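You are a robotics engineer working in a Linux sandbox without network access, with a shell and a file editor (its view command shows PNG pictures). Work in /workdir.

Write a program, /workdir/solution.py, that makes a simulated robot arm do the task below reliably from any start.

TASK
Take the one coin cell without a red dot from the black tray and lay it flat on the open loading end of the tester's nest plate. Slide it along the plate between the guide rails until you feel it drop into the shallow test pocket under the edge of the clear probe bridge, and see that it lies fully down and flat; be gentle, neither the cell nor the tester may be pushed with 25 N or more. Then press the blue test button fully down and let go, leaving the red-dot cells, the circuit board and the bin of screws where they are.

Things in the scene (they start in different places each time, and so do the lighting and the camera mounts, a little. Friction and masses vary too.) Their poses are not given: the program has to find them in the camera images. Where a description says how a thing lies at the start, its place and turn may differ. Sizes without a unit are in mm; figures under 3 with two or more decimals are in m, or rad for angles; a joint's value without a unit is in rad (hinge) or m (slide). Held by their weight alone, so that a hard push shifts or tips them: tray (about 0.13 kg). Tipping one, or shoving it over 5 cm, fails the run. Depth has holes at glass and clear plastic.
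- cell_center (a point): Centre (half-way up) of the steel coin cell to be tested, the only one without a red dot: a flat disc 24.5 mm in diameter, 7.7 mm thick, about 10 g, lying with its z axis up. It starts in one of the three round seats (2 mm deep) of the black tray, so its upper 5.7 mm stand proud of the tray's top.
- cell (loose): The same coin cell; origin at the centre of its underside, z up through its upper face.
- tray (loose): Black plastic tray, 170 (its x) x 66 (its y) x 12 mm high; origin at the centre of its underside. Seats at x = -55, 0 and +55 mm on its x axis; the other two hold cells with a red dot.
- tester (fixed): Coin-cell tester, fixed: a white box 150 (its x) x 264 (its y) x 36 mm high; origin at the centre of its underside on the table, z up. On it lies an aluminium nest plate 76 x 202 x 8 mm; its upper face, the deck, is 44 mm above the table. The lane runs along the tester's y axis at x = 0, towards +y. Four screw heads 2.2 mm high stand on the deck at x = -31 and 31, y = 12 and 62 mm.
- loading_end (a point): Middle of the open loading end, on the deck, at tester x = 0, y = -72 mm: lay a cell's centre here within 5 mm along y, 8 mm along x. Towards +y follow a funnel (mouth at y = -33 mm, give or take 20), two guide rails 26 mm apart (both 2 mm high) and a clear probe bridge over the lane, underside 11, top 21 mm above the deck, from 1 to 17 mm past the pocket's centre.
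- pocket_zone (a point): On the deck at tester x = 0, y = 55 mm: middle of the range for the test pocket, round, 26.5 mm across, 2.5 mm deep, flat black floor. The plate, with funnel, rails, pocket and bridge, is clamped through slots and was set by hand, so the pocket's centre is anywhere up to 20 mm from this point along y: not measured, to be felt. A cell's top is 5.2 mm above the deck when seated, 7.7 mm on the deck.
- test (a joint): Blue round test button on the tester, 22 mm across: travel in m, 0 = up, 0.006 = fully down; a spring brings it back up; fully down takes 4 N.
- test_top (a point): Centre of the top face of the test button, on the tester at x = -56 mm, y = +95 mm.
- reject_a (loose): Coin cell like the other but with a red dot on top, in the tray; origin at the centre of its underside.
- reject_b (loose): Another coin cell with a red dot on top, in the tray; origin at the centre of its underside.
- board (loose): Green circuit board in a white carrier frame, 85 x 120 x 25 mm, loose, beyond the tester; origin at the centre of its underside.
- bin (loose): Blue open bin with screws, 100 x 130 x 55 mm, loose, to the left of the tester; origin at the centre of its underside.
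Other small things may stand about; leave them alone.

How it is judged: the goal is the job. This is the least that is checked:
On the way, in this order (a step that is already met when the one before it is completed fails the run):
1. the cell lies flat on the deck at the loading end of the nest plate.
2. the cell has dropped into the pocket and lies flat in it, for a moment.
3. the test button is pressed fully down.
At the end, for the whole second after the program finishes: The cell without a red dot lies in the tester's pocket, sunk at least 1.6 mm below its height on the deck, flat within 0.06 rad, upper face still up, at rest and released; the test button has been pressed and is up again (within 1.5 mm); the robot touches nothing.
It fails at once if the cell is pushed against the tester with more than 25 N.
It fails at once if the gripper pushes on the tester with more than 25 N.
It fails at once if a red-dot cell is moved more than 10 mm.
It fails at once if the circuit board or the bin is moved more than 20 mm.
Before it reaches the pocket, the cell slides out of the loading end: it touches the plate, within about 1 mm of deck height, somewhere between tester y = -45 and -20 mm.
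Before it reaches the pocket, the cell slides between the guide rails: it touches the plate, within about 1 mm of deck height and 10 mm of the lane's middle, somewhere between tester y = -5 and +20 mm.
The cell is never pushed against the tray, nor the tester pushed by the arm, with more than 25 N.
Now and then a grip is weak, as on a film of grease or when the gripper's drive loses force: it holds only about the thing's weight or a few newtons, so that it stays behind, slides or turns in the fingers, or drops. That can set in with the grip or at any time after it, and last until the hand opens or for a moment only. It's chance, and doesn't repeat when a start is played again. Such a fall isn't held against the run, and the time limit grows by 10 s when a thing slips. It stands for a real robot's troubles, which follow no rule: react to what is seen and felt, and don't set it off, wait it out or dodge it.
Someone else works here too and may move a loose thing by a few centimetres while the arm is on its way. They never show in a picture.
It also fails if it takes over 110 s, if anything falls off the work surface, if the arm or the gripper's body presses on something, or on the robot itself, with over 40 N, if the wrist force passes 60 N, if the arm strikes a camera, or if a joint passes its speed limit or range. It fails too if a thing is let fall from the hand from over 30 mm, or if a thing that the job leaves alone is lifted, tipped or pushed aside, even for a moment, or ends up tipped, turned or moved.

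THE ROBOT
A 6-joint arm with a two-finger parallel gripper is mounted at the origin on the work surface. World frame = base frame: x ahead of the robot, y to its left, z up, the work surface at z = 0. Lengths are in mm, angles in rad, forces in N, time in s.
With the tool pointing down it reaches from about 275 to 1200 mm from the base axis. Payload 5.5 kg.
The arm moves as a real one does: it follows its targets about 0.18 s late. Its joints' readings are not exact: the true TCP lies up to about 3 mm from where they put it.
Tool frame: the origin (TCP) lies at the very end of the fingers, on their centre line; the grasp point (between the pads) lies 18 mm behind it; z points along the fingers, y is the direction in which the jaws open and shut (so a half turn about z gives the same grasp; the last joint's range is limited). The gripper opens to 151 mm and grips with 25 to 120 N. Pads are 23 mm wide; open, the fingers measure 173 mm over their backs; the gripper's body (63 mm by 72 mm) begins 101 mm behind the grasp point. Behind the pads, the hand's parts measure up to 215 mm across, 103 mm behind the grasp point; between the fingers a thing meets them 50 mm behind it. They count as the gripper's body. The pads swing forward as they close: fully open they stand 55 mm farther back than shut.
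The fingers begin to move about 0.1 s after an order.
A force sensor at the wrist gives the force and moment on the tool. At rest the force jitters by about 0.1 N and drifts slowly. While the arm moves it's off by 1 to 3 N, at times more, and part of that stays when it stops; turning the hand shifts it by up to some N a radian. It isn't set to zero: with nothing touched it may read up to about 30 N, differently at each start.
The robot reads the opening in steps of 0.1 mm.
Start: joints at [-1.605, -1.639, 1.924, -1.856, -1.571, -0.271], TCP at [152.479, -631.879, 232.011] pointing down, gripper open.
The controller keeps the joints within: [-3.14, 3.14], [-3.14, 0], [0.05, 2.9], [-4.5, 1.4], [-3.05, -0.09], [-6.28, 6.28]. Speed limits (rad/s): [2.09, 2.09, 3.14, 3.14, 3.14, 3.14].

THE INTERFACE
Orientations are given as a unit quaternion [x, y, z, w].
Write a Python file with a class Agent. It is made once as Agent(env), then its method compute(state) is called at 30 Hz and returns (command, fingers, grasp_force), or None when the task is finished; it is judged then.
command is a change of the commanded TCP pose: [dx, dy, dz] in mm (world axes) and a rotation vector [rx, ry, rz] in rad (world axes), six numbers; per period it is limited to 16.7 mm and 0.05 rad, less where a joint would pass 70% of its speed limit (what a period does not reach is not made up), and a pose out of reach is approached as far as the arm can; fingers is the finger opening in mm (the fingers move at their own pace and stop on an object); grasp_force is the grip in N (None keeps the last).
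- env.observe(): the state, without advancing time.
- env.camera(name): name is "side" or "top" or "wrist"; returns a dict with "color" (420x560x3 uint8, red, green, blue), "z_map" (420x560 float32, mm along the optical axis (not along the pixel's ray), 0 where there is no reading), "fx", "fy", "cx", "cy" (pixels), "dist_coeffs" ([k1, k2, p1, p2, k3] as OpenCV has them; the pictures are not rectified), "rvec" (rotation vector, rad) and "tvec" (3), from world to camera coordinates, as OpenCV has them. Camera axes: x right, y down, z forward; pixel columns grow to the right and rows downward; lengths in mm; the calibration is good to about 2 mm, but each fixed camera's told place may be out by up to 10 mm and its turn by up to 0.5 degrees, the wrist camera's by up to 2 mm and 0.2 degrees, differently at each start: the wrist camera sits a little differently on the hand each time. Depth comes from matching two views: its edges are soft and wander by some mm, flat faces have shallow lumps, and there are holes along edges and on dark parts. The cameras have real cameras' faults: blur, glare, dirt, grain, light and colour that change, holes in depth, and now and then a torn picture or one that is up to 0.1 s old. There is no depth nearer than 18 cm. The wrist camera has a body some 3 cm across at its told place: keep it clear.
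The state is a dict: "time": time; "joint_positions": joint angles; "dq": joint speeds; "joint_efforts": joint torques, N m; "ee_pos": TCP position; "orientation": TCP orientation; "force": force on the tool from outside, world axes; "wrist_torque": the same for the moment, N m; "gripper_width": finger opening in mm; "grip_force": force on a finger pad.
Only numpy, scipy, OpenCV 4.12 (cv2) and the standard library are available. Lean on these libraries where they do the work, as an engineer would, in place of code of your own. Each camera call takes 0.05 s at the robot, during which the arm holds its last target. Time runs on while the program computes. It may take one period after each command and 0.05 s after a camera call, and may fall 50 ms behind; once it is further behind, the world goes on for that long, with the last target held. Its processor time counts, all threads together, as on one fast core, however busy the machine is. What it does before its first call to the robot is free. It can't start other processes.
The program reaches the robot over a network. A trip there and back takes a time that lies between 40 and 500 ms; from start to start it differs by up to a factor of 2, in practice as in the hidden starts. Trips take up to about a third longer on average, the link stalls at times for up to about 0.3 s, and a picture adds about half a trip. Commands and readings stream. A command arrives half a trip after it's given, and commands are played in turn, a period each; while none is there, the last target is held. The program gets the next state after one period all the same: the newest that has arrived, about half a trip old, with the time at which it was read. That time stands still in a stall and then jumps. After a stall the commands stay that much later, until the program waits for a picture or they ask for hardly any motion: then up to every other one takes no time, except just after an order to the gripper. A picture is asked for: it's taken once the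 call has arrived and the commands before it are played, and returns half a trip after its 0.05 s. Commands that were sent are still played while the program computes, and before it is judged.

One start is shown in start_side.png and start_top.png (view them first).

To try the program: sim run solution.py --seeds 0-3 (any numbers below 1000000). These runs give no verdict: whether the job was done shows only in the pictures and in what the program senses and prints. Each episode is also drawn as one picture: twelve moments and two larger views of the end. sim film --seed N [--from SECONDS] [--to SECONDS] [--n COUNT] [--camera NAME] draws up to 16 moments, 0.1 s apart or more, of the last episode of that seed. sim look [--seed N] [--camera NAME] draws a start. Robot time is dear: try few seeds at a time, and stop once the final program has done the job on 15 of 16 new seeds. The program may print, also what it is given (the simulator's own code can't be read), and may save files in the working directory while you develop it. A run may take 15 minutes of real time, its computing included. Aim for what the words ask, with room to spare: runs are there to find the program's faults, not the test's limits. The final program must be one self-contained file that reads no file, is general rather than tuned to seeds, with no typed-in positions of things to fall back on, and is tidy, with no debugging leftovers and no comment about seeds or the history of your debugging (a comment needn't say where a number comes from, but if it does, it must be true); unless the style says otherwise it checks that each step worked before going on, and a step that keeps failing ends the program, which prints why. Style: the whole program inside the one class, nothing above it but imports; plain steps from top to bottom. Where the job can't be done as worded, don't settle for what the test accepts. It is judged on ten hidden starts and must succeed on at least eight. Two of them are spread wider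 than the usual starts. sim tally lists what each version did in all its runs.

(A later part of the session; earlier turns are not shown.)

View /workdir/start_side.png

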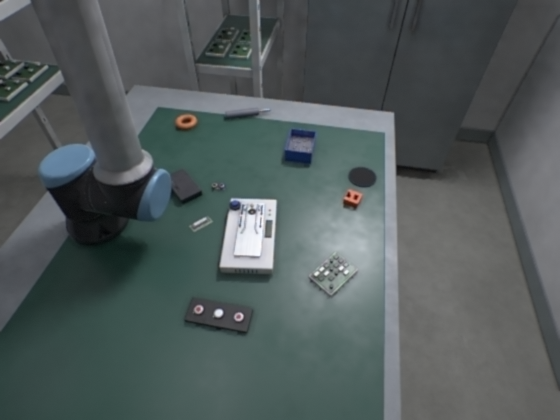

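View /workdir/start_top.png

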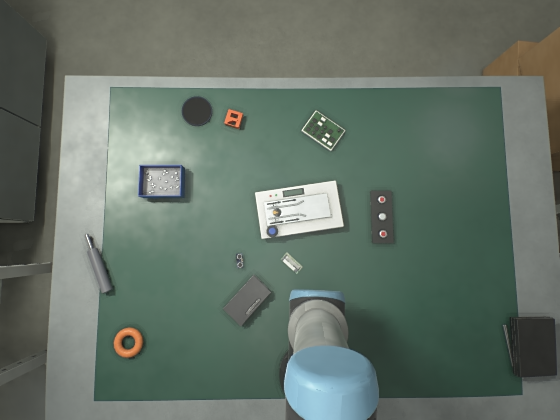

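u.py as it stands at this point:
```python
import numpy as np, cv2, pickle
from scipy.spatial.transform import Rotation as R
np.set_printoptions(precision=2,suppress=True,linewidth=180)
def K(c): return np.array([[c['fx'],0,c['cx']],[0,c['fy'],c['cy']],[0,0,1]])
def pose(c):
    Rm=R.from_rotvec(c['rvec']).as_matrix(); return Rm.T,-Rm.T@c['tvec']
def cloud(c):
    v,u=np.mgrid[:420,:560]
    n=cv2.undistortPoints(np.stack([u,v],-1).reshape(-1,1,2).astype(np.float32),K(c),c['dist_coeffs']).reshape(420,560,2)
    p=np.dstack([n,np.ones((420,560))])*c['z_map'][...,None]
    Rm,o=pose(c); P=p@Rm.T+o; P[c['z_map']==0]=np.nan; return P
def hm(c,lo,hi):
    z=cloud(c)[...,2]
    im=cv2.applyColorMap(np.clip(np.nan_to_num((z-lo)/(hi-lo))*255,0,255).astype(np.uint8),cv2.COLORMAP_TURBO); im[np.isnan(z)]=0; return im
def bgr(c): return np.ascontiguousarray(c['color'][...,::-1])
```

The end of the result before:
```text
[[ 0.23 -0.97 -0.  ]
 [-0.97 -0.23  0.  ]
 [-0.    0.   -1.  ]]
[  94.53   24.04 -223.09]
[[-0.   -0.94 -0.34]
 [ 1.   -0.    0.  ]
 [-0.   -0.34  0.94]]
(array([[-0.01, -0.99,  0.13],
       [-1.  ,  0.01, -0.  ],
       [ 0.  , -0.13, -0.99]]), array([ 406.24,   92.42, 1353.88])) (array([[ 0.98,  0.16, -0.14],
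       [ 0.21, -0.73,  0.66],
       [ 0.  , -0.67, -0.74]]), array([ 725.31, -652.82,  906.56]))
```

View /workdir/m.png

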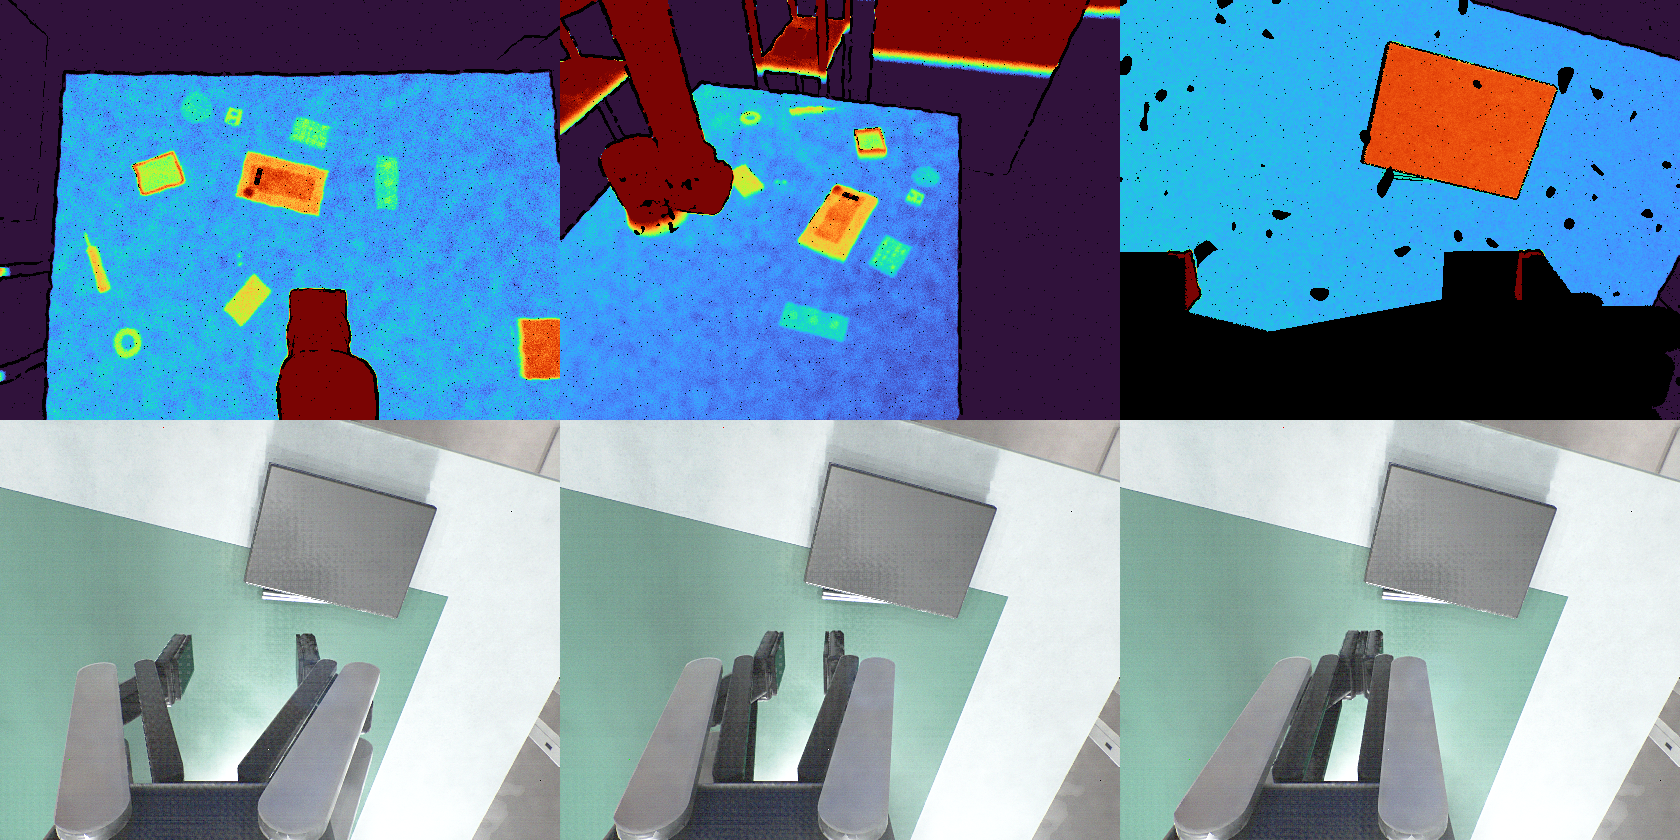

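```bash
cd /workdir; cat > p1.py <<'E'
import numpy as np, pickle, cv2, time
from scipy.spatial.transform import Rotation as R
class Agent:
    def __init__(s, env):
        s.env=env; s.g=s.run(); s.w=36; s.log=[]; s.d={}
    def compute(s, st):
        s.st=st
        r=next(s.g,None)
        s.log.append((st['time'],*st['ee_pos'],*st['force'],*s.p,st['gripper_width'],st['grip_force'],*st['wrist_torque']))
        if r is None:
            s.d['log']=np.array(s.log); pickle.dump(s.d,open('data/p1_%d.pkl'%(abs(s.log[0][4])*1000),'wb'))
        return r
    def cloud(s,c,step=1):
        v,u=np.mgrid[:420:step,:560:step]; z=c['z_map'][::step,::step]; ok=z>0
        K=np.array([[c['fx'],0,c['cx']],[0,c['fy'],c['cy']],[0,0,1]])
        n=cv2.undistortPoints(np.stack([u[ok],v[ok]],-1)[:,None].astype(np.float32),K,c['dist_coeffs'])[:,0]
        return (np.c_[n,np.ones(len(n))]*z[ok][:,None]-c['tvec'])@cv2.Rodrigues(c['rvec'])[0], c['color'][::step,::step][ok]
    def survey(s,c):
        P,col=s.cloud(c)
        m=(P[:,0]>150)&(P[:,0]<1050)&(abs(P[:,1])<750)&(P[:,2]>-30); P=P[m]; col=col[m]
        A=np.c_[P[:,:2],np.ones(len(P))]; pl=np.array([0,0,np.median(P[:,2])])
        for t in (15,8,5,4):
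            k=abs(P[:,2]-A@pl)<t; pl=np.linalg.lstsq(A[k][::7],P[k,2][::7],rcond=None)[0]
        h=P[:,2]-A@pl
        i=((P[:,0]-150)/5).astype(int)*300+((P[:,1]+750)/5).astype(int)
        n=np.bincount(i,minlength=54000).reshape(180,300)
        H=(np.bincount(i,h,54000).reshape(180,300)/np.maximum(n,1)).astype(np.float32)
        out=[]
        for size,lo,hi in (((150,264),27,60),((170,66),6,22)):
            M=((H>lo)&(H<hi)).astype(np.float32); best=(-9,)
            r=int(np.hypot(*size)/10)+4; X,Y=np.mgrid[-r:r+1,-r:r+1]*5.
            for a in np.radians(np.arange(-90,90,3)):
                e=np.maximum(abs(X*np.cos(a)+Y*np.sin(a))-size[0]/2,abs(-X*np.sin(a)+Y*np.cos(a))-size[1]/2)
                ins=e<0; ring=(e>0)&(e<15)
                S=cv2.filter2D(M,-1,(ins/ins.sum()-ring/ring.sum()).astype(np.float32),borderType=cv2.BORDER_CONSTANT)
                j=np.unravel_index(S.argmax(),S.shape)
                best=max(best,(S[j],152.5+5*j[0],-747.5+5*j[1],a))
            out.append(best)
        return out
    def step(s,d=np.zeros(3),a=0):
        s.p=s.p+d; s.yaw+=a
        return np.r_[d,0,0,a],s.w,40
    def move(s,p,yaw=None,v=350):
        d=np.array(p)-s.p; a=0 if yaw is None else yaw-s.yaw
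        L=np.linalg.norm(d)
        n=int(30*max(1.57*L/v,1.57*abs(a)/1.4,np.sqrt(5*L/900)))+1
        for f in np.diff((1-np.cos(np.linspace(0,np.pi,n+1)))/2): yield s.step(d*f,a*f)
    def wait(s,t):
        for i in range(int(t*30)): yield s.step()
    def snap(s,n):
        yield from s.wait(.4)
        s.d[n]=s.env.camera('wrist'); s.d[n]['st']=s.env.observe(); print(n,s.st['time'],s.d[n]['st']['ee_pos']-s.p)
    def run(s):
        s.p=s.st['ee_pos'].copy(); x=R.from_quat(s.st['orientation']).as_matrix()[:,0]; s.yaw=np.arctan2(x[1],x[0])
        s.d['top']=s.env.camera('top'); t=time.process_time()
        T,Y=s.survey(s.d['top']); print(T,Y,time.process_time()-t); s.d['T']=T; s.d['Y']=Y
        def at(F,x,y,z): return np.array([F[1]+x*np.cos(F[3])-y*np.sin(F[3]),F[2]+x*np.sin(F[3])+y*np.cos(F[3]),z])
        yield from s.move(at(Y,-70,0,90),Y[3]); yield from s.snap('tray_hi')
        yield from s.move(at(Y,0,0,35)); yield from s.snap('tray_lo')
        yield from s.move(at(Y,0,0,100))
        s.w=0
        yield from s.move(at(T,0,-70,170),T[3]+np.pi/2); yield from s.snap('t_hi')
        yield from s.move(at(T,0,-40,90)); yield from s.snap('t_mid')
        yield from s.move(at(T,0,-60,55)); yield from s.snap('t_lo')
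        yield from s.move(at(T,0,-60,49)); yield from s.wait(1)
        f0=s.st['force'][2]
        while s.st['force'][2]-f0<3 and s.p[2]>38: yield s.step(np.array([0,0,-1/30]))
        yield from s.wait(1); yield from s.snap('touch')
        yield from s.move(s.p+[0,0,3],v=3)
E
sim run p1.py --seeds 0; ls data
```

```text
seed 0: ran (22.81 s, 0.32 s of it while the program computed)
  peaks (forces smoothed over 0.04 s; joint_speed as a share of its limit): {'wrist_N': 16.51, 'joint_speed': 0.3}
  printed:
    (np.float32(0.9300822), np.float64(582.5), np.float64(87.5), np.float64(-0.2617993877991494)) (np.float32(0.86373633), np.float64(582.5), np.float64(-247.5), np.float64(-0.05235987755982989)) 0.290546713
    tray_hi 3.4667 [-0.0068961  -0.0149241   0.00980956]
    tray_lo 5.1667 [-0.06426729  0.00042683  0.04608219]
    t_hi 8.2417 [ 0.0064293  -0.04152825 -0.00957531]
    t_mid 9.875 [-0.00662568 -0.01992332  0.03914447]
    t_lo 11.2667 [0.00315355 0.02332471 0.03875126]
    touch 19.125 [ 0.18066423 -0.05274919  0.46590691]
seed 0 drawn, picture: /workdir/pics/film_2_0.png
1 run
p0.pkl
p1_2421.pkl
```

```bash
cd /workdir; python3 -c "
from u import *
d=pickle.load(open('data/p1_2421.pkl','rb'))
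N=['tray_hi','tray_lo','t_hi','t_mid','t_lo','touch']
cv2.imwrite('m.png',np.vstack([np.hstack([f(d[n]) for n in N[i:i+3]]) for i in (0,3) for f in (bgr,lambda c:hm(c,-5,60))]))
L=d['log']
for r in L[L[:,0]>15.5][::3]: print(r[[0,1,2,3,9,4,5,6]])
for n in N:
  st=d[n]['st'];Rt=R.from_quat(st['orientation']).as_matrix();Rm,o=pose(d[n]);print(Rt.T@(o-st['ee_pos']),R.from_matrix(Rt.T@Rm).as_rotvec()*100)
"
```

View /workdir/m.png

```text
[ 15.53 566.97  29.54  46.86  46.3   -1.06  -2.36  -7.38]
[ 15.67 566.97  29.54  46.73  46.2   -0.76  -2.35  -7.42]
[ 15.75 566.98  29.54  46.66  46.1   -0.63  -2.38  -7.35]
[ 15.88 566.98  29.54  46.53  46.    -0.82  -2.29  -7.2 ]
[ 15.97 566.97  29.54  46.43  45.9   -0.77  -2.07  -7.37]
[ 16.08 566.97  29.54  46.31  45.8   -0.75  -2.29  -7.32]
[ 16.18 566.98  29.54  46.2   45.7   -0.92  -2.2   -7.28]
[ 16.23 566.97  29.54  46.14  45.6   -0.79  -2.02  -7.29]
[ 16.38 566.98  29.54  46.    45.5   -1.11  -2.3   -7.36]
[ 16.49 566.98  29.54  45.89  45.4   -0.83  -2.2   -7.23]
[ 16.55 566.98  29.54  45.83  45.3   -0.92  -1.92  -7.19]
[ 16.68 566.97  29.54  45.7   45.2   -1.02  -1.95  -7.38]
[ 16.78 566.97  29.54  45.61  45.1   -0.96  -2.11  -7.33]
[ 16.88 566.97  29.54  45.53  45.    -0.78  -1.97  -7.33]
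[ 16.96 566.97  29.54  45.46  44.9   -0.88  -2.19  -7.35]
[ 17.07 566.97  29.54  45.34  44.8   -0.79  -2.27  -7.31]
[ 17.18 566.98  29.54  45.21  44.7   -0.89  -2.15  -7.26]
[ 17.28 566.98  29.54  45.1   44.6   -0.75  -2.03  -7.27]
[ 17.38 566.97  29.54  45.    44.5   -0.74  -2.32  -7.38]
[ 17.45 566.97  29.55  44.93  44.4   -0.92  -2.31  -7.25]
[ 17.56 566.97  29.54  44.83  44.3   -0.99  -2.5   -7.54]
[ 17.68 567.    29.53  44.76  44.2   -1.91  -2.32  -5.44]
[ 17.79 567.04  29.52  44.72  44.17  -3.61  -1.97  -2.11]
[ 17.89 567.08  29.51  44.7   44.17  -4.89  -1.51   0.54]
[ 17.98 567.1   29.51  44.68  44.17  -5.84  -1.42   2.61]
[ 18.04 567.12  29.5   44.66  44.17  -6.53  -1.38   4.13]
[ 18.18 567.14  29.49  44.64  44.17  -7.79  -1.25   6.49]
[ 18.27 567.15  29.49  44.64  44.17  -8.24  -1.12   6.95]
[ 18.38 567.16  29.49  44.64  44.17  -8.36  -1.03   7.24]
[ 18.48 567.15  29.49  44.63  44.17  -8.34  -1.22   7.14]
[ 18.58 567.15  29.49  44.64  44.17  -8.26  -1.27   7.28]
[ 18.69 567.15  29.48  44.63  44.17  -8.38  -1.2    7.23]
[ 18.79 567.16  29.49  44.64  44.17  -8.24  -1.27   7.22]
[ 18.88 567.15  29.49  44.63  44.17  -8.19  -1.17   7.37]
[ 18.97 567.15  29.49  44.63  44.17  -8.51  -0.97   7.27]
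[ 19.09 567.16  29.49  44.64  44.17  -8.36  -1.29   7.18]
[ 19.62 567.15  29.49  44.63  44.18  -8.27  -1.13   7.38]
[ 19.74 567.15  29.49  44.63  44.25  -8.42  -1.23   7.31]
[ 19.84 567.15  29.49  44.63  44.37  -8.19  -1.     7.26]
[ 19.93 567.15  29.49  44.64  44.54  -8.34  -0.95   7.07]
[ 20.03 567.15  29.49  44.64  44.75  -8.11  -1.21   7.07]
[ 20.14 567.15  29.49  44.66  45.    -7.62  -1.41   5.85]
[ 20.23 567.13  29.49  44.67  45.28  -6.21  -1.52   3.43]
[ 20.31 567.11  29.5   44.7   45.57  -5.19  -1.47   0.98]
[ 20.42 567.06  29.52  44.74  45.86  -3.08  -2.05  -2.98]
[ 20.53 567.01  29.53  44.8   46.15  -0.52  -2.31  -7.37]
[ 20.62 566.97  29.54  44.94  46.42  -0.65  -2.21  -7.58]
[ 20.74 566.97  29.54  45.23  46.66  -0.84  -2.27  -7.65]
[ 20.84 566.97  29.54  45.51  46.86  -0.65  -2.38  -7.28]
[ 20.93 566.97  29.54  45.78  47.01  -0.8   -2.31  -7.67]
[ 21.03 566.98  29.54  46.04  47.12  -0.78  -2.13  -7.46]
[ 21.14 566.97  29.54  46.35  47.16  -0.87  -2.04  -7.26]
[  94.41   24.21 -223.12] [-27.56 -27.5  155.44]
[  94.19   24.03 -223.3 ] [-27.57 -27.5  155.39]
[  94.38   24.16 -223.06] [-27.56 -27.5  155.47]
[  94.43   24.02 -223.32] [-27.56 -27.5  155.39]
[  94.65   24.03 -223.29] [-27.56 -27.5  155.4 ]
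[  94.53   24.04 -223.09] [-27.57 -27.49 155.39]
```

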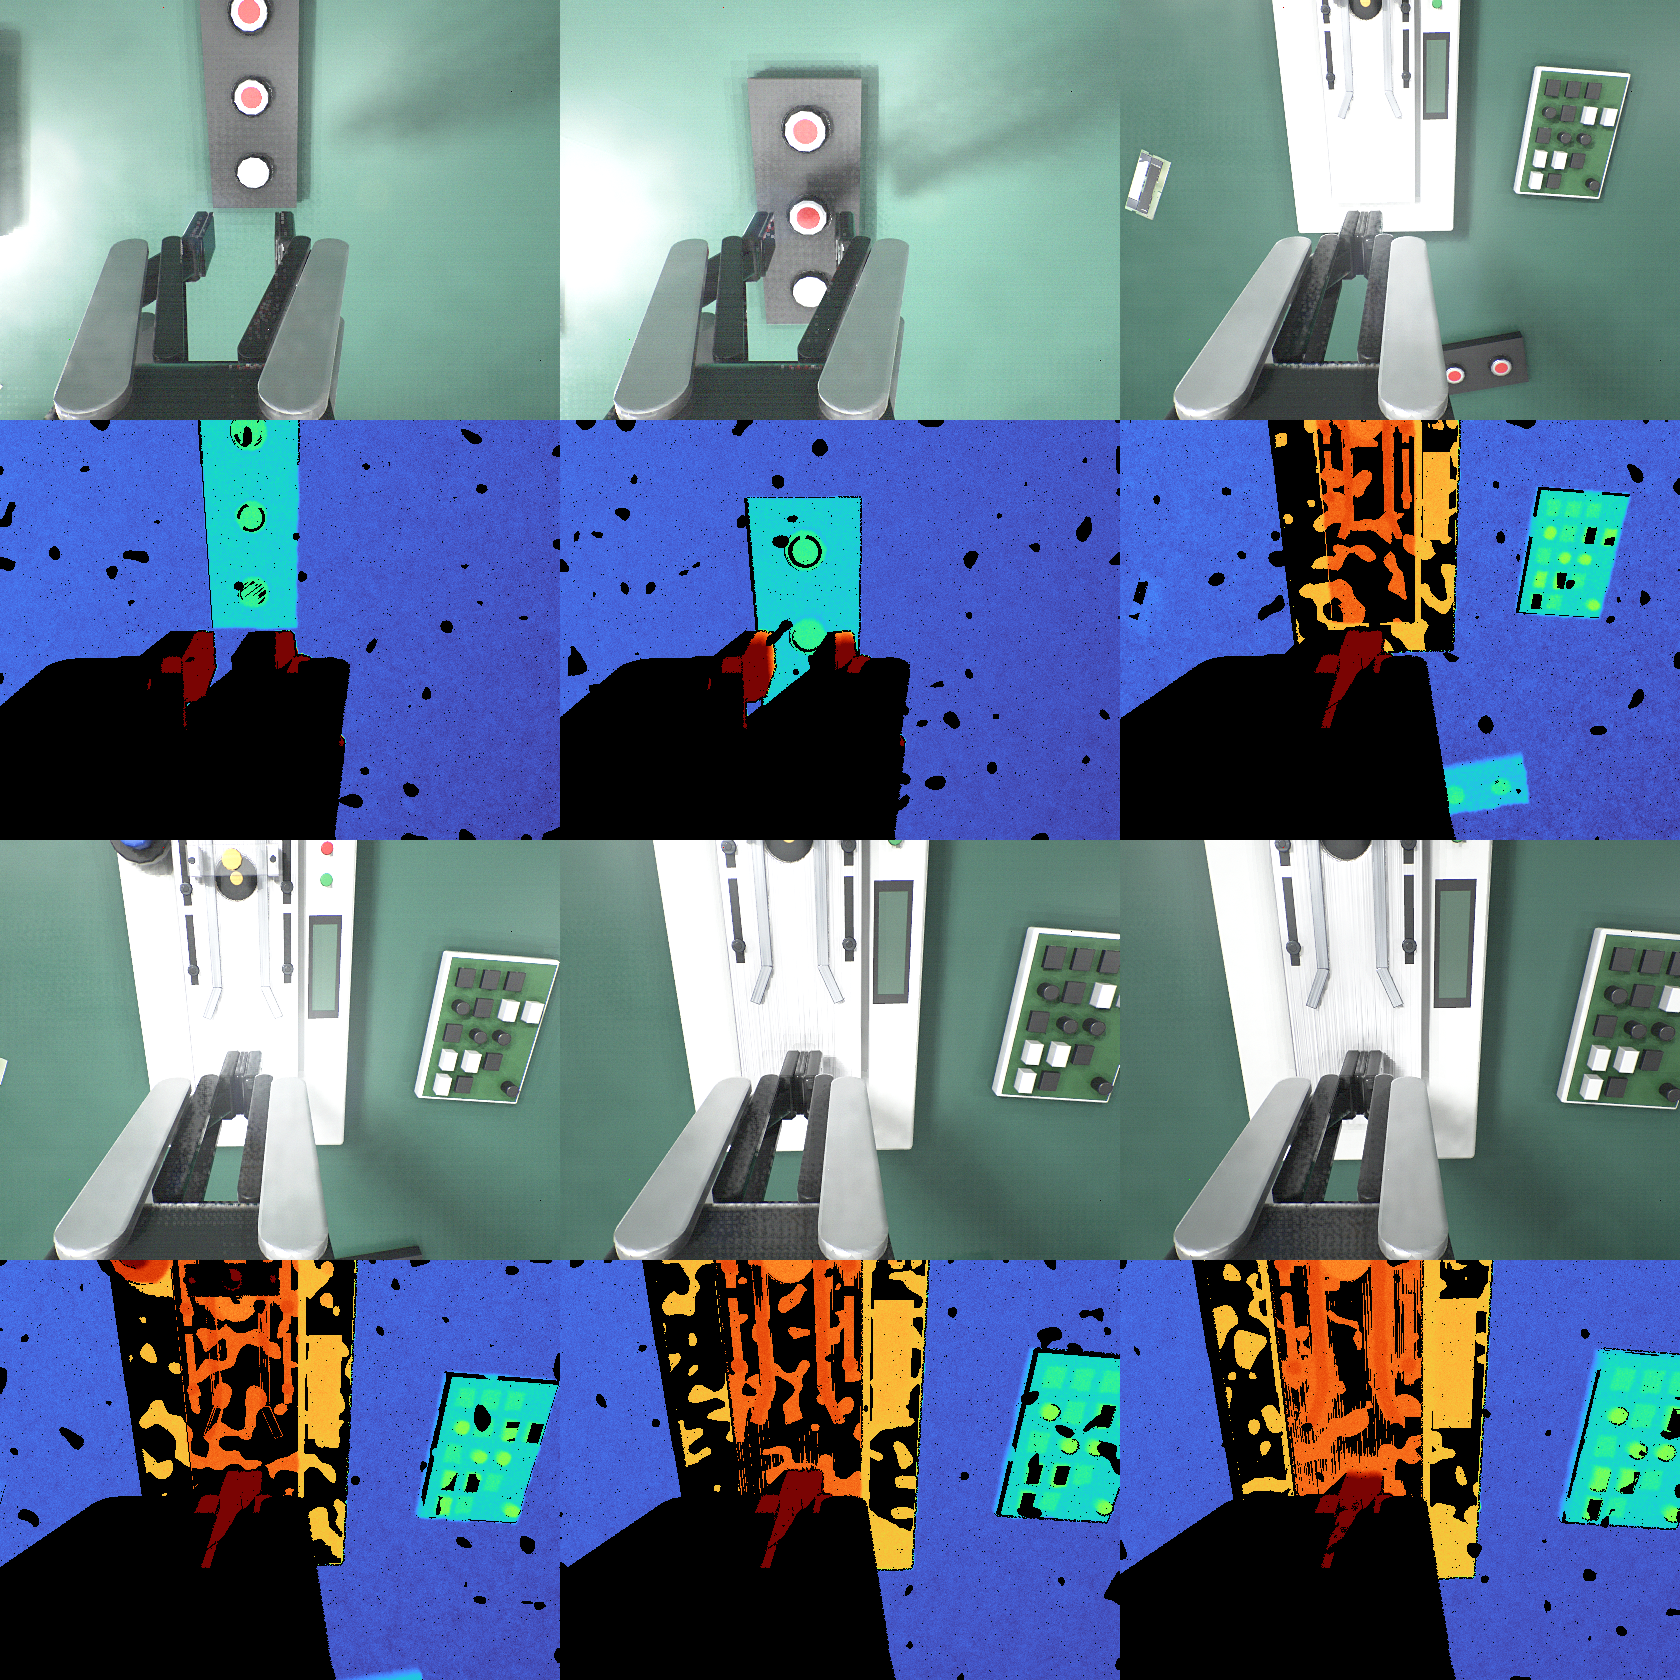

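```bash
cd /workdir; cat >> u.py <<'E'
def proj(c,P):
    return cv2.projectPoints(np.asarray(P,float).reshape(-1,3),c['rvec'],c['tvec'],K(c),c['dist_coeffs'])[0].reshape(np.shape(P)[:-1]+(2,))
def ortho(c,F,xr,yr,z,res,img=None):
    X,Y=np.meshgrid(np.arange(xr[0],xr[1],res),np.arange(yr[1],yr[0],-res))
    P=np.dstack([F[0]+X*np.cos(F[2])-Y*np.sin(F[2]),F[1]+X*np.sin(F[2])+Y*np.cos(F[2]),X*0+z])
    return cv2.remap(bgr(c) if img is None else img,proj(c,P).astype(np.float32),None,cv2.INTER_CUBIC)
E
python3 - <<'E'
s=open('p1.py').read()
a=s.index("        yield from s.move(at(Y,-70")
s=s[:a]+'''        s.w=0
        yield from s.move(at(T,-15,10,130),T[3]+np.pi/2); yield from s.snap('t_hi')
        yield from s.move(at(T,-15,10,85)); yield from s.snap('t_mid')
        yield from s.move(at(T,0,-70,58)); yield from s.snap('t_lo')
        s.w=40
        yield from s.move(at(T,0,-70,90))
        yield from s.move(at(Y,0,-30,80),Y[3]+np.pi/2); yield from s.snap('tray_hi')
'''
open('p2.py','w').write(s.replace('p1_','p2_'))
E
sim run p2.py --seeds 9-11;sim run p2.py --seeds 5; python3 -c "
from u import *
import glob
rows=[]
for f in sorted(glob.glob('data/p2_*')):
  d=pickle.load(open(f,'rb'));print(f)
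  rows.append(np.hstack([bgr(d[n]) for n in ['t_hi','t_mid','t_lo','tray_hi']]))
cv2.imwrite('m.png',np.vstack(rows))"
```

View /workdir/m.png

```text
seed 9: ran (12.05 s, 0.32 s of it while the program computed)
  peaks (forces smoothed over 0.04 s; joint_speed as a share of its limit): {'wrist_N': 1.18, 'joint_speed': 0.33}
  printed:
    (np.float32(0.90246767), np.float64(692.5), np.float64(42.5), np.float64(0.15707963267948966)) (np.float32(0.8233784), np.float64(512.5), np.float64(-277.5), np.float64(-0.8377580409572782)) 0.31388774099999994
    t_hi 4.8583 [-0.02881976 -0.04180589  0.00706551]
    t_mid 6.15 [-0.0106883  -0.00663797  0.0570175 ]
    t_lo 7.5833 [-0.02889396  0.04589495  0.01799914]
    tray_hi 10.325 [ 0.03892494  0.04356889 -0.00045001]
seed 10: ran (13.32 s, 0.33 s of it while the program computed)
  peaks (forces smoothed over 0.04 s; joint_speed as a share of its limit): {'wrist_N': 1.24, 'joint_speed': 0.39}
  printed:
    (np.float32(0.91386795), np.float64(517.5), np.float64(97.5), np.float64(-0.15707963267948966)) (np.float32(0.8563569), np.float64(447.5), np.float64(-277.5), np.float64(-0.5759586531581288)) 0.31862940500000003
    t_hi 4.8 [-0.00498745 -0.01224051  0.00832191]
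    t_mid 6.5083 [-0.00444694 -0.00356319  0.0283427 ]
    t_lo 8.1917 [-0.00316644  0.02895889  0.01175312]
    tray_hi 11.125 [0.00041116 0.01155786 0.00233785]
seed 11: ran (14.08 s, 0.33 s of it while the program computed)
  peaks (forces smoothed over 0.04 s; joint_speed as a share of its limit): {'wrist_N': 2.33, 'joint_speed': 0.49}
  printed:
    (np.float32(0.90367216), np.float64(447.5), np.float64(242.5), np.float64(-0.20943951023931956)) (np.float32(0.8554147), np.float64(547.5), np.float64(-347.5), np.float64(0.3141592653589793)) 0.31877685599999994
    t_hi 5.3083 [-0.04966856 -0.1115914  -0.00044791]
    t_mid 6.6917 [-0.00435034  0.00473795  0.02286249]
    t_lo 8.2917 [-0.00415488  0.0322124   0.00306762]
    tray_hi 12.175 [-0.01288691  0.05306129 -0.00988878]
seed 9 drawn, picture: /workdir/pics/film_5_9.png
seed 10 drawn, picture: /workdir/pics/film_5_10.png
seed 11 drawn, picture: /workdir/pics/film_5_11.png
3 run
seed 5: ran (12.9 s, 0.32 s of it while the program computed)
  peaks (forces smoothed over 0.04 s; joint_speed as a share of its limit): {'wrist_N': 1.28, 'joint_speed': 0.38}
  printed:
    (np.float32(0.91157943), np.float64(522.5), np.float64(82.5), np.float64(-0.10471975511965978)) (np.float32(0.8716426), np.float64(457.5), np.float64(-267.5), np.float64(-0.20943951023931956)) 0.314951423
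    t_hi 4.8583 [-0.01235377 -0.01430012 -0.00292365]
    t_mid 6.4 [-0.00813958  0.00181643  0.03965151]
    t_lo 8.0167 [-0.00577551  0.03779026  0.0100319 ]
    tray_hi 10.825 [ 0.01432258  0.07895265 -0.00480649]
seed 5 drawn, picture: /workdir/pics/film_6_5.png
1 run
data/p2_1602.pkl
data/p2_2270.pkl
data/p2_3490.pkl
data/p2_898.pkl
```

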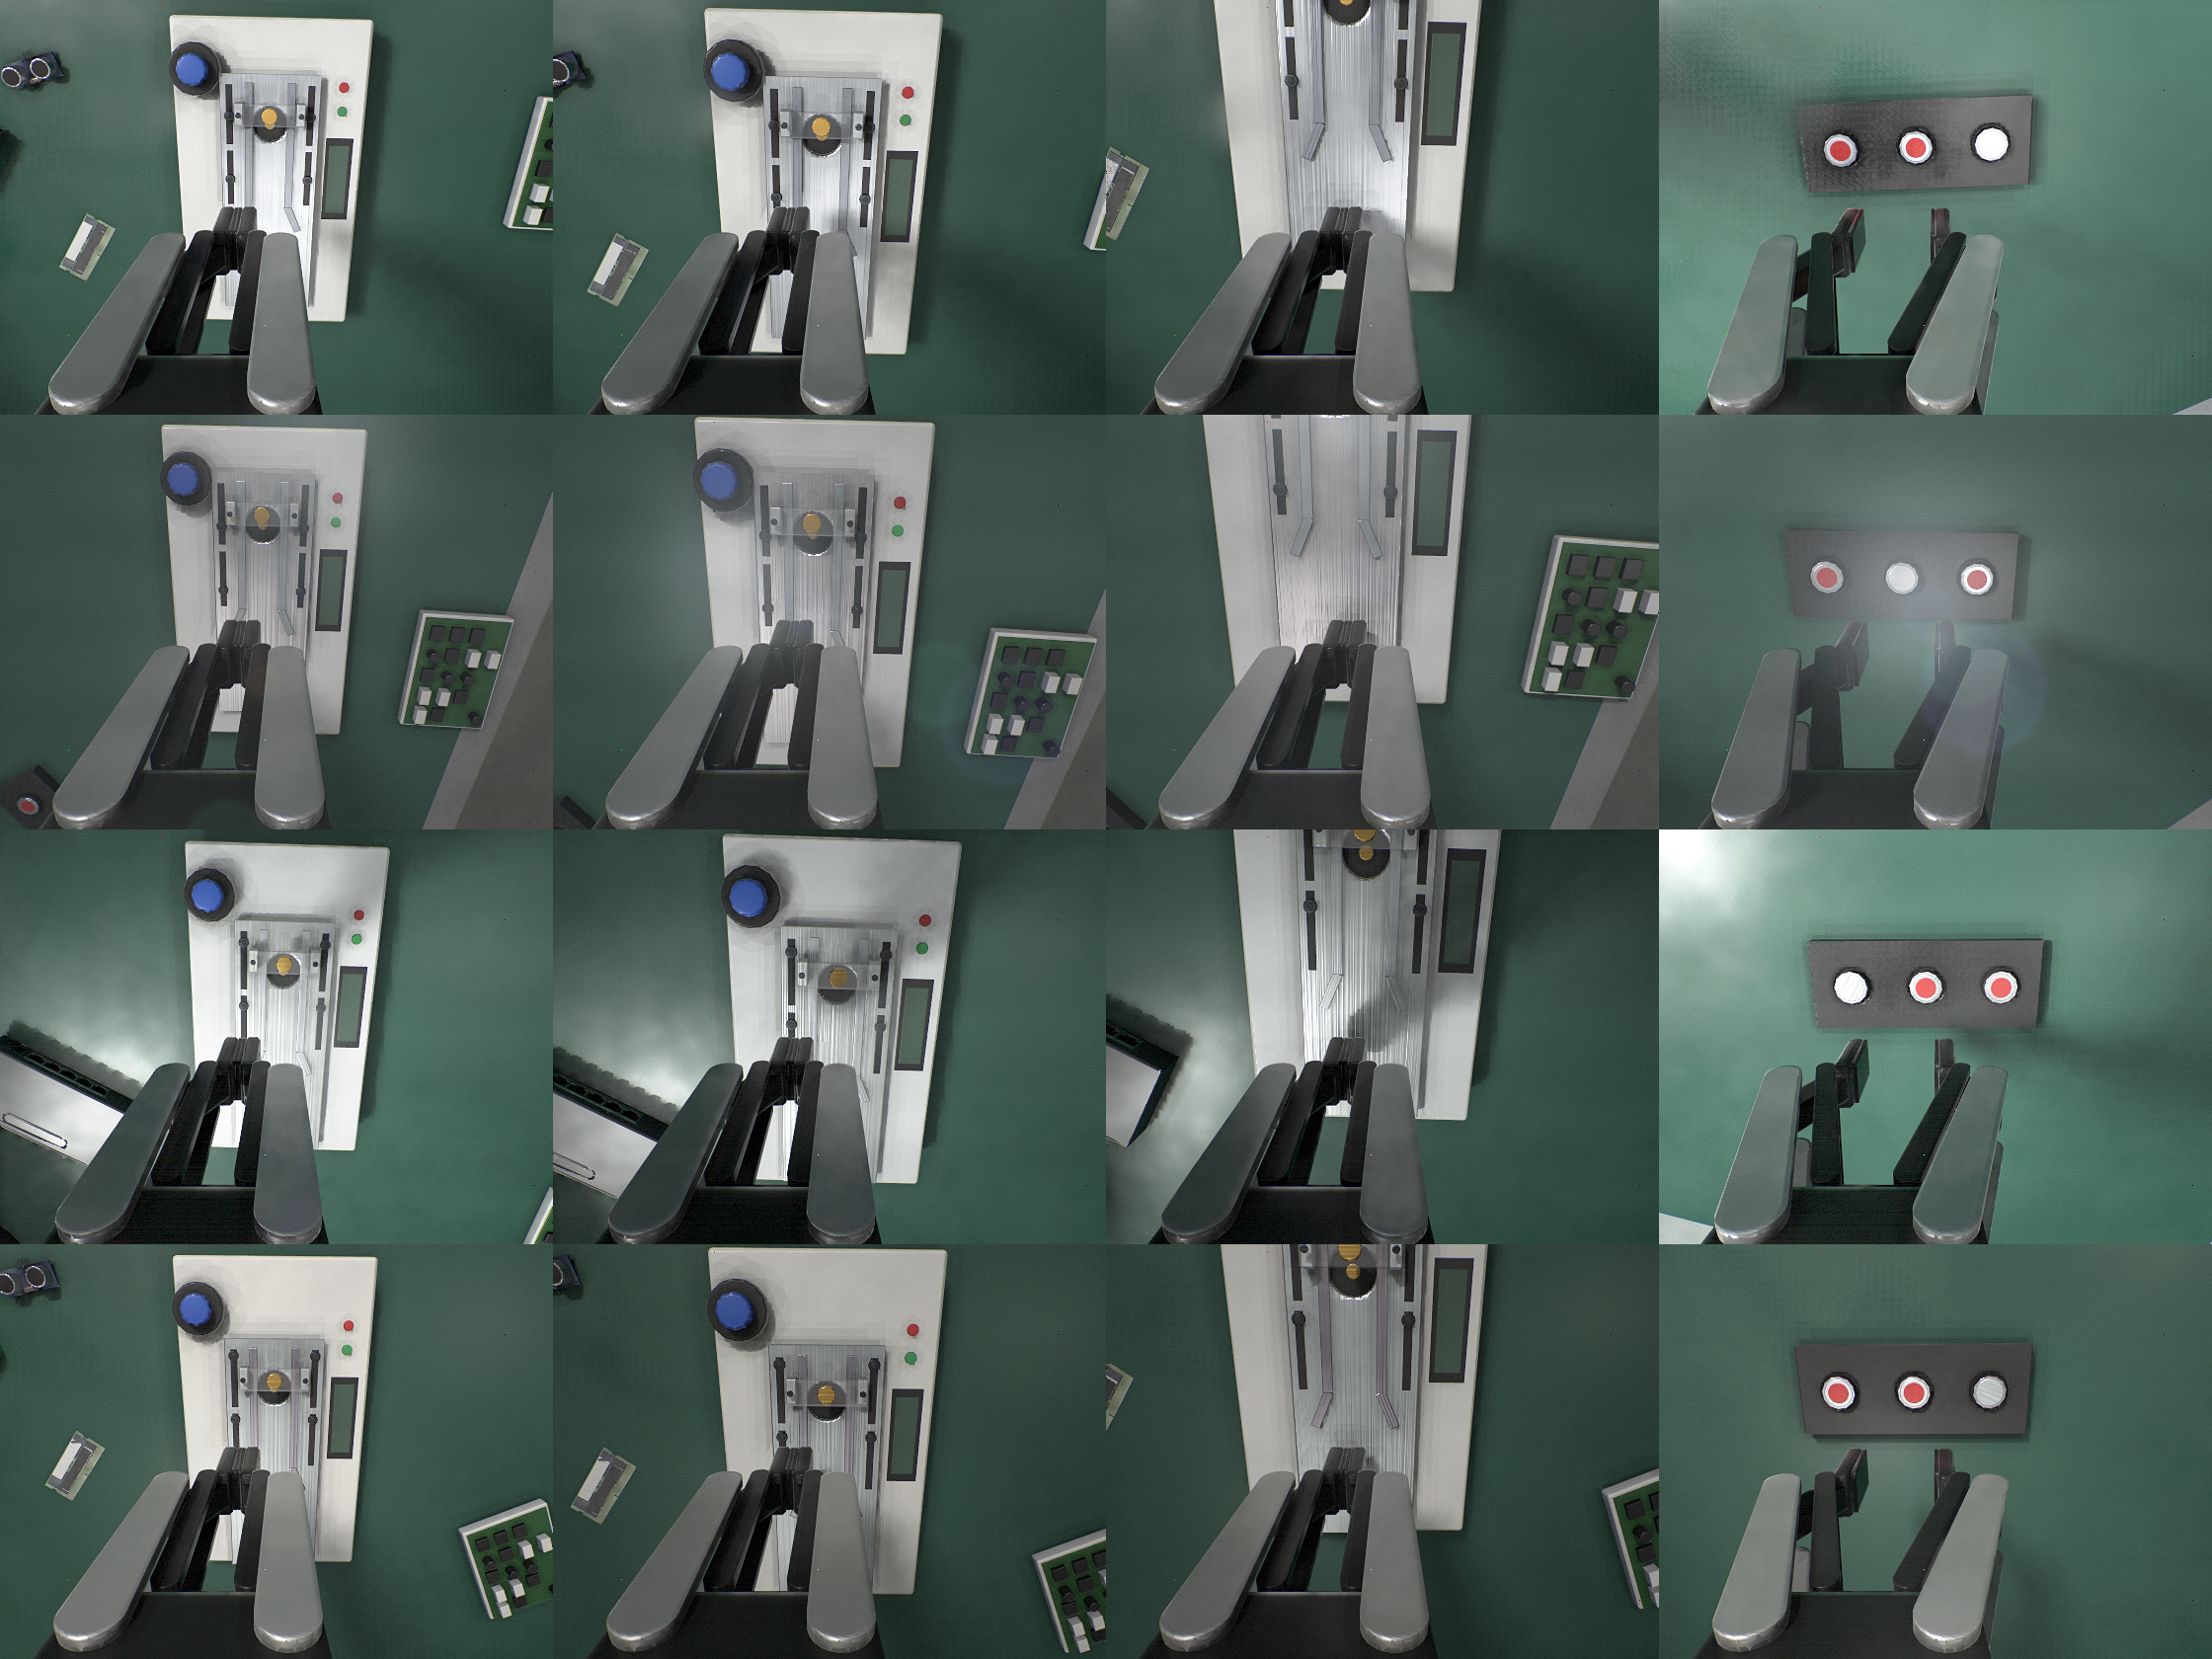

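```bash
cd /workdir; python3 -c "
from u import *
import glob
rows=[];tips=[]
for f in sorted(glob.glob('data/p2_*')):
  d=pickle.load(open(f,'rb'));print(f)
  F=d['T'][1:]
  for n in ['t_hi','t_mid','t_lo']:
    c=d[n];P=cloud(c);q=P[...,:2]-F[:2];x=q@[np.cos(F[2]),np.sin(F[2])];y=q@[-np.sin(F[2]),np.cos(F[2])];z=P[...,2]
    rb=np.hypot(x+56,y-95)
    tb=abs(z)<6;A=np.c_[x[tb],y[tb],np.ones(tb.sum())]
    print(n,'deck',np.nanmedian(z[(abs(x)<9)&(y>-50)&(y<22)]),'box',np.nanmedian(z[(x>45)&(x<68)&(abs(y)<120)]),'btn',np.nanmedian(z[rb<6]),'collar',np.nanmedian(z[(rb>13)&(rb<16)]),np.linalg.lstsq(A,z[tb],rcond=None)[0]*[100,100,1])
  c=d['t_lo'];st=c['st'];Rt=R.from_quat(st['orientation']).as_matrix();Rm,o=pose(c);print(Rt.T@(o-st['ee_pos']),R.from_matrix(Rt.T@Rm).as_rotvec()*100)
  px=proj(c,st['ee_pos']+np.array([[11.5,0,0],[11.5,10,0],[11.5,-10,0],[11.5,0,-30]])@Rt.T);print(px[0])
  im=cv2.resize(bgr(c)[190:260,205:280],None,fx=7,fy=7,interpolation=cv2.INTER_CUBIC)
  for p in px: cv2.circle(im,tuple(((p-[205,190]+.5)*7).astype(int)),3,(0,0,255),-1)
  tips.append(im)
  rows.append(ortho(d['t_mid'],F,(-84,84),(-40,145),44,.32))
cv2.imwrite('m.png',np.vstack([np.hstack(rows),np.hstack(tips)]))" 2>/dev/null
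```

View /workdir/m.png

```text
data/p2_1602.pkl
t_hi deck 44.21099599592651 box 36.46234760504632 btn 58.92725049353891 collar 49.71579245490432 [-0.13  0.46  0.75]
t_mid deck 44.292552531118815 box 36.34128661826739 btn 58.63667667772964 collar 49.21833237893452 [-0.14  0.45  0.61]
t_lo deck 44.349466124500736 box 36.579772536687415 btn nan collar nan [-0.09  0.45  0.93]
[  94.82   24.   -223.18] [-27.56 -27.49 155.4 ]
[240.59 209.65]
data/p2_2270.pkl
t_hi deck 45.904910640977675 box 38.26165099903051 btn 59.82867291706475 collar 50.20320204616007 [0.28 0.66 2.26]
t_mid deck 45.887097125742486 box 38.11601888603579 btn 59.94389359331271 collar 50.10309005425867 [0.29 0.66 2.09]
t_lo deck 45.807569924593025 box 38.287649471256316 btn nan collar nan [0.33 0.65 2.45]
[  94.71   24.01 -223.13] [-27.57 -27.49 155.4 ]
[240.55 209.52]
data/p2_3490.pkl
t_hi deck 45.60877003380779 box 37.33423303456311 btn 48.70636628957362 collar 57.025800143155124 [0.16 0.36 1.32]
t_mid deck 45.54519999250934 box 37.16686867126896 btn 48.81572665333215 collar 56.084231472841026 [0.15 0.37 1.14]
t_lo deck 45.18548813257148 box 37.417700411527306 btn nan collar nan [0.23 0.4  1.39]
[  94.71   24.02 -223.14] [-27.57 -27.49 155.4 ]
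[240.54 209.51]
data/p2_898.pkl
t_hi deck 44.24866491004366 box 36.537986977605556 btn 57.80112819034312 collar 49.461974512941055 [0.1  0.46 0.76]
t_mid deck 44.326909058017975 box 36.4056111018719 btn 58.10829080246168 collar 49.45946147666601 [0.09 0.44 0.63]
t_lo deck 44.30955370571678 box 36.585949368211686 btn nan collar nan [0.19 0.46 0.81]
[  94.88   23.99 -223.19] [-27.56 -27.49 155.4 ]
[240.62 209.75]
```

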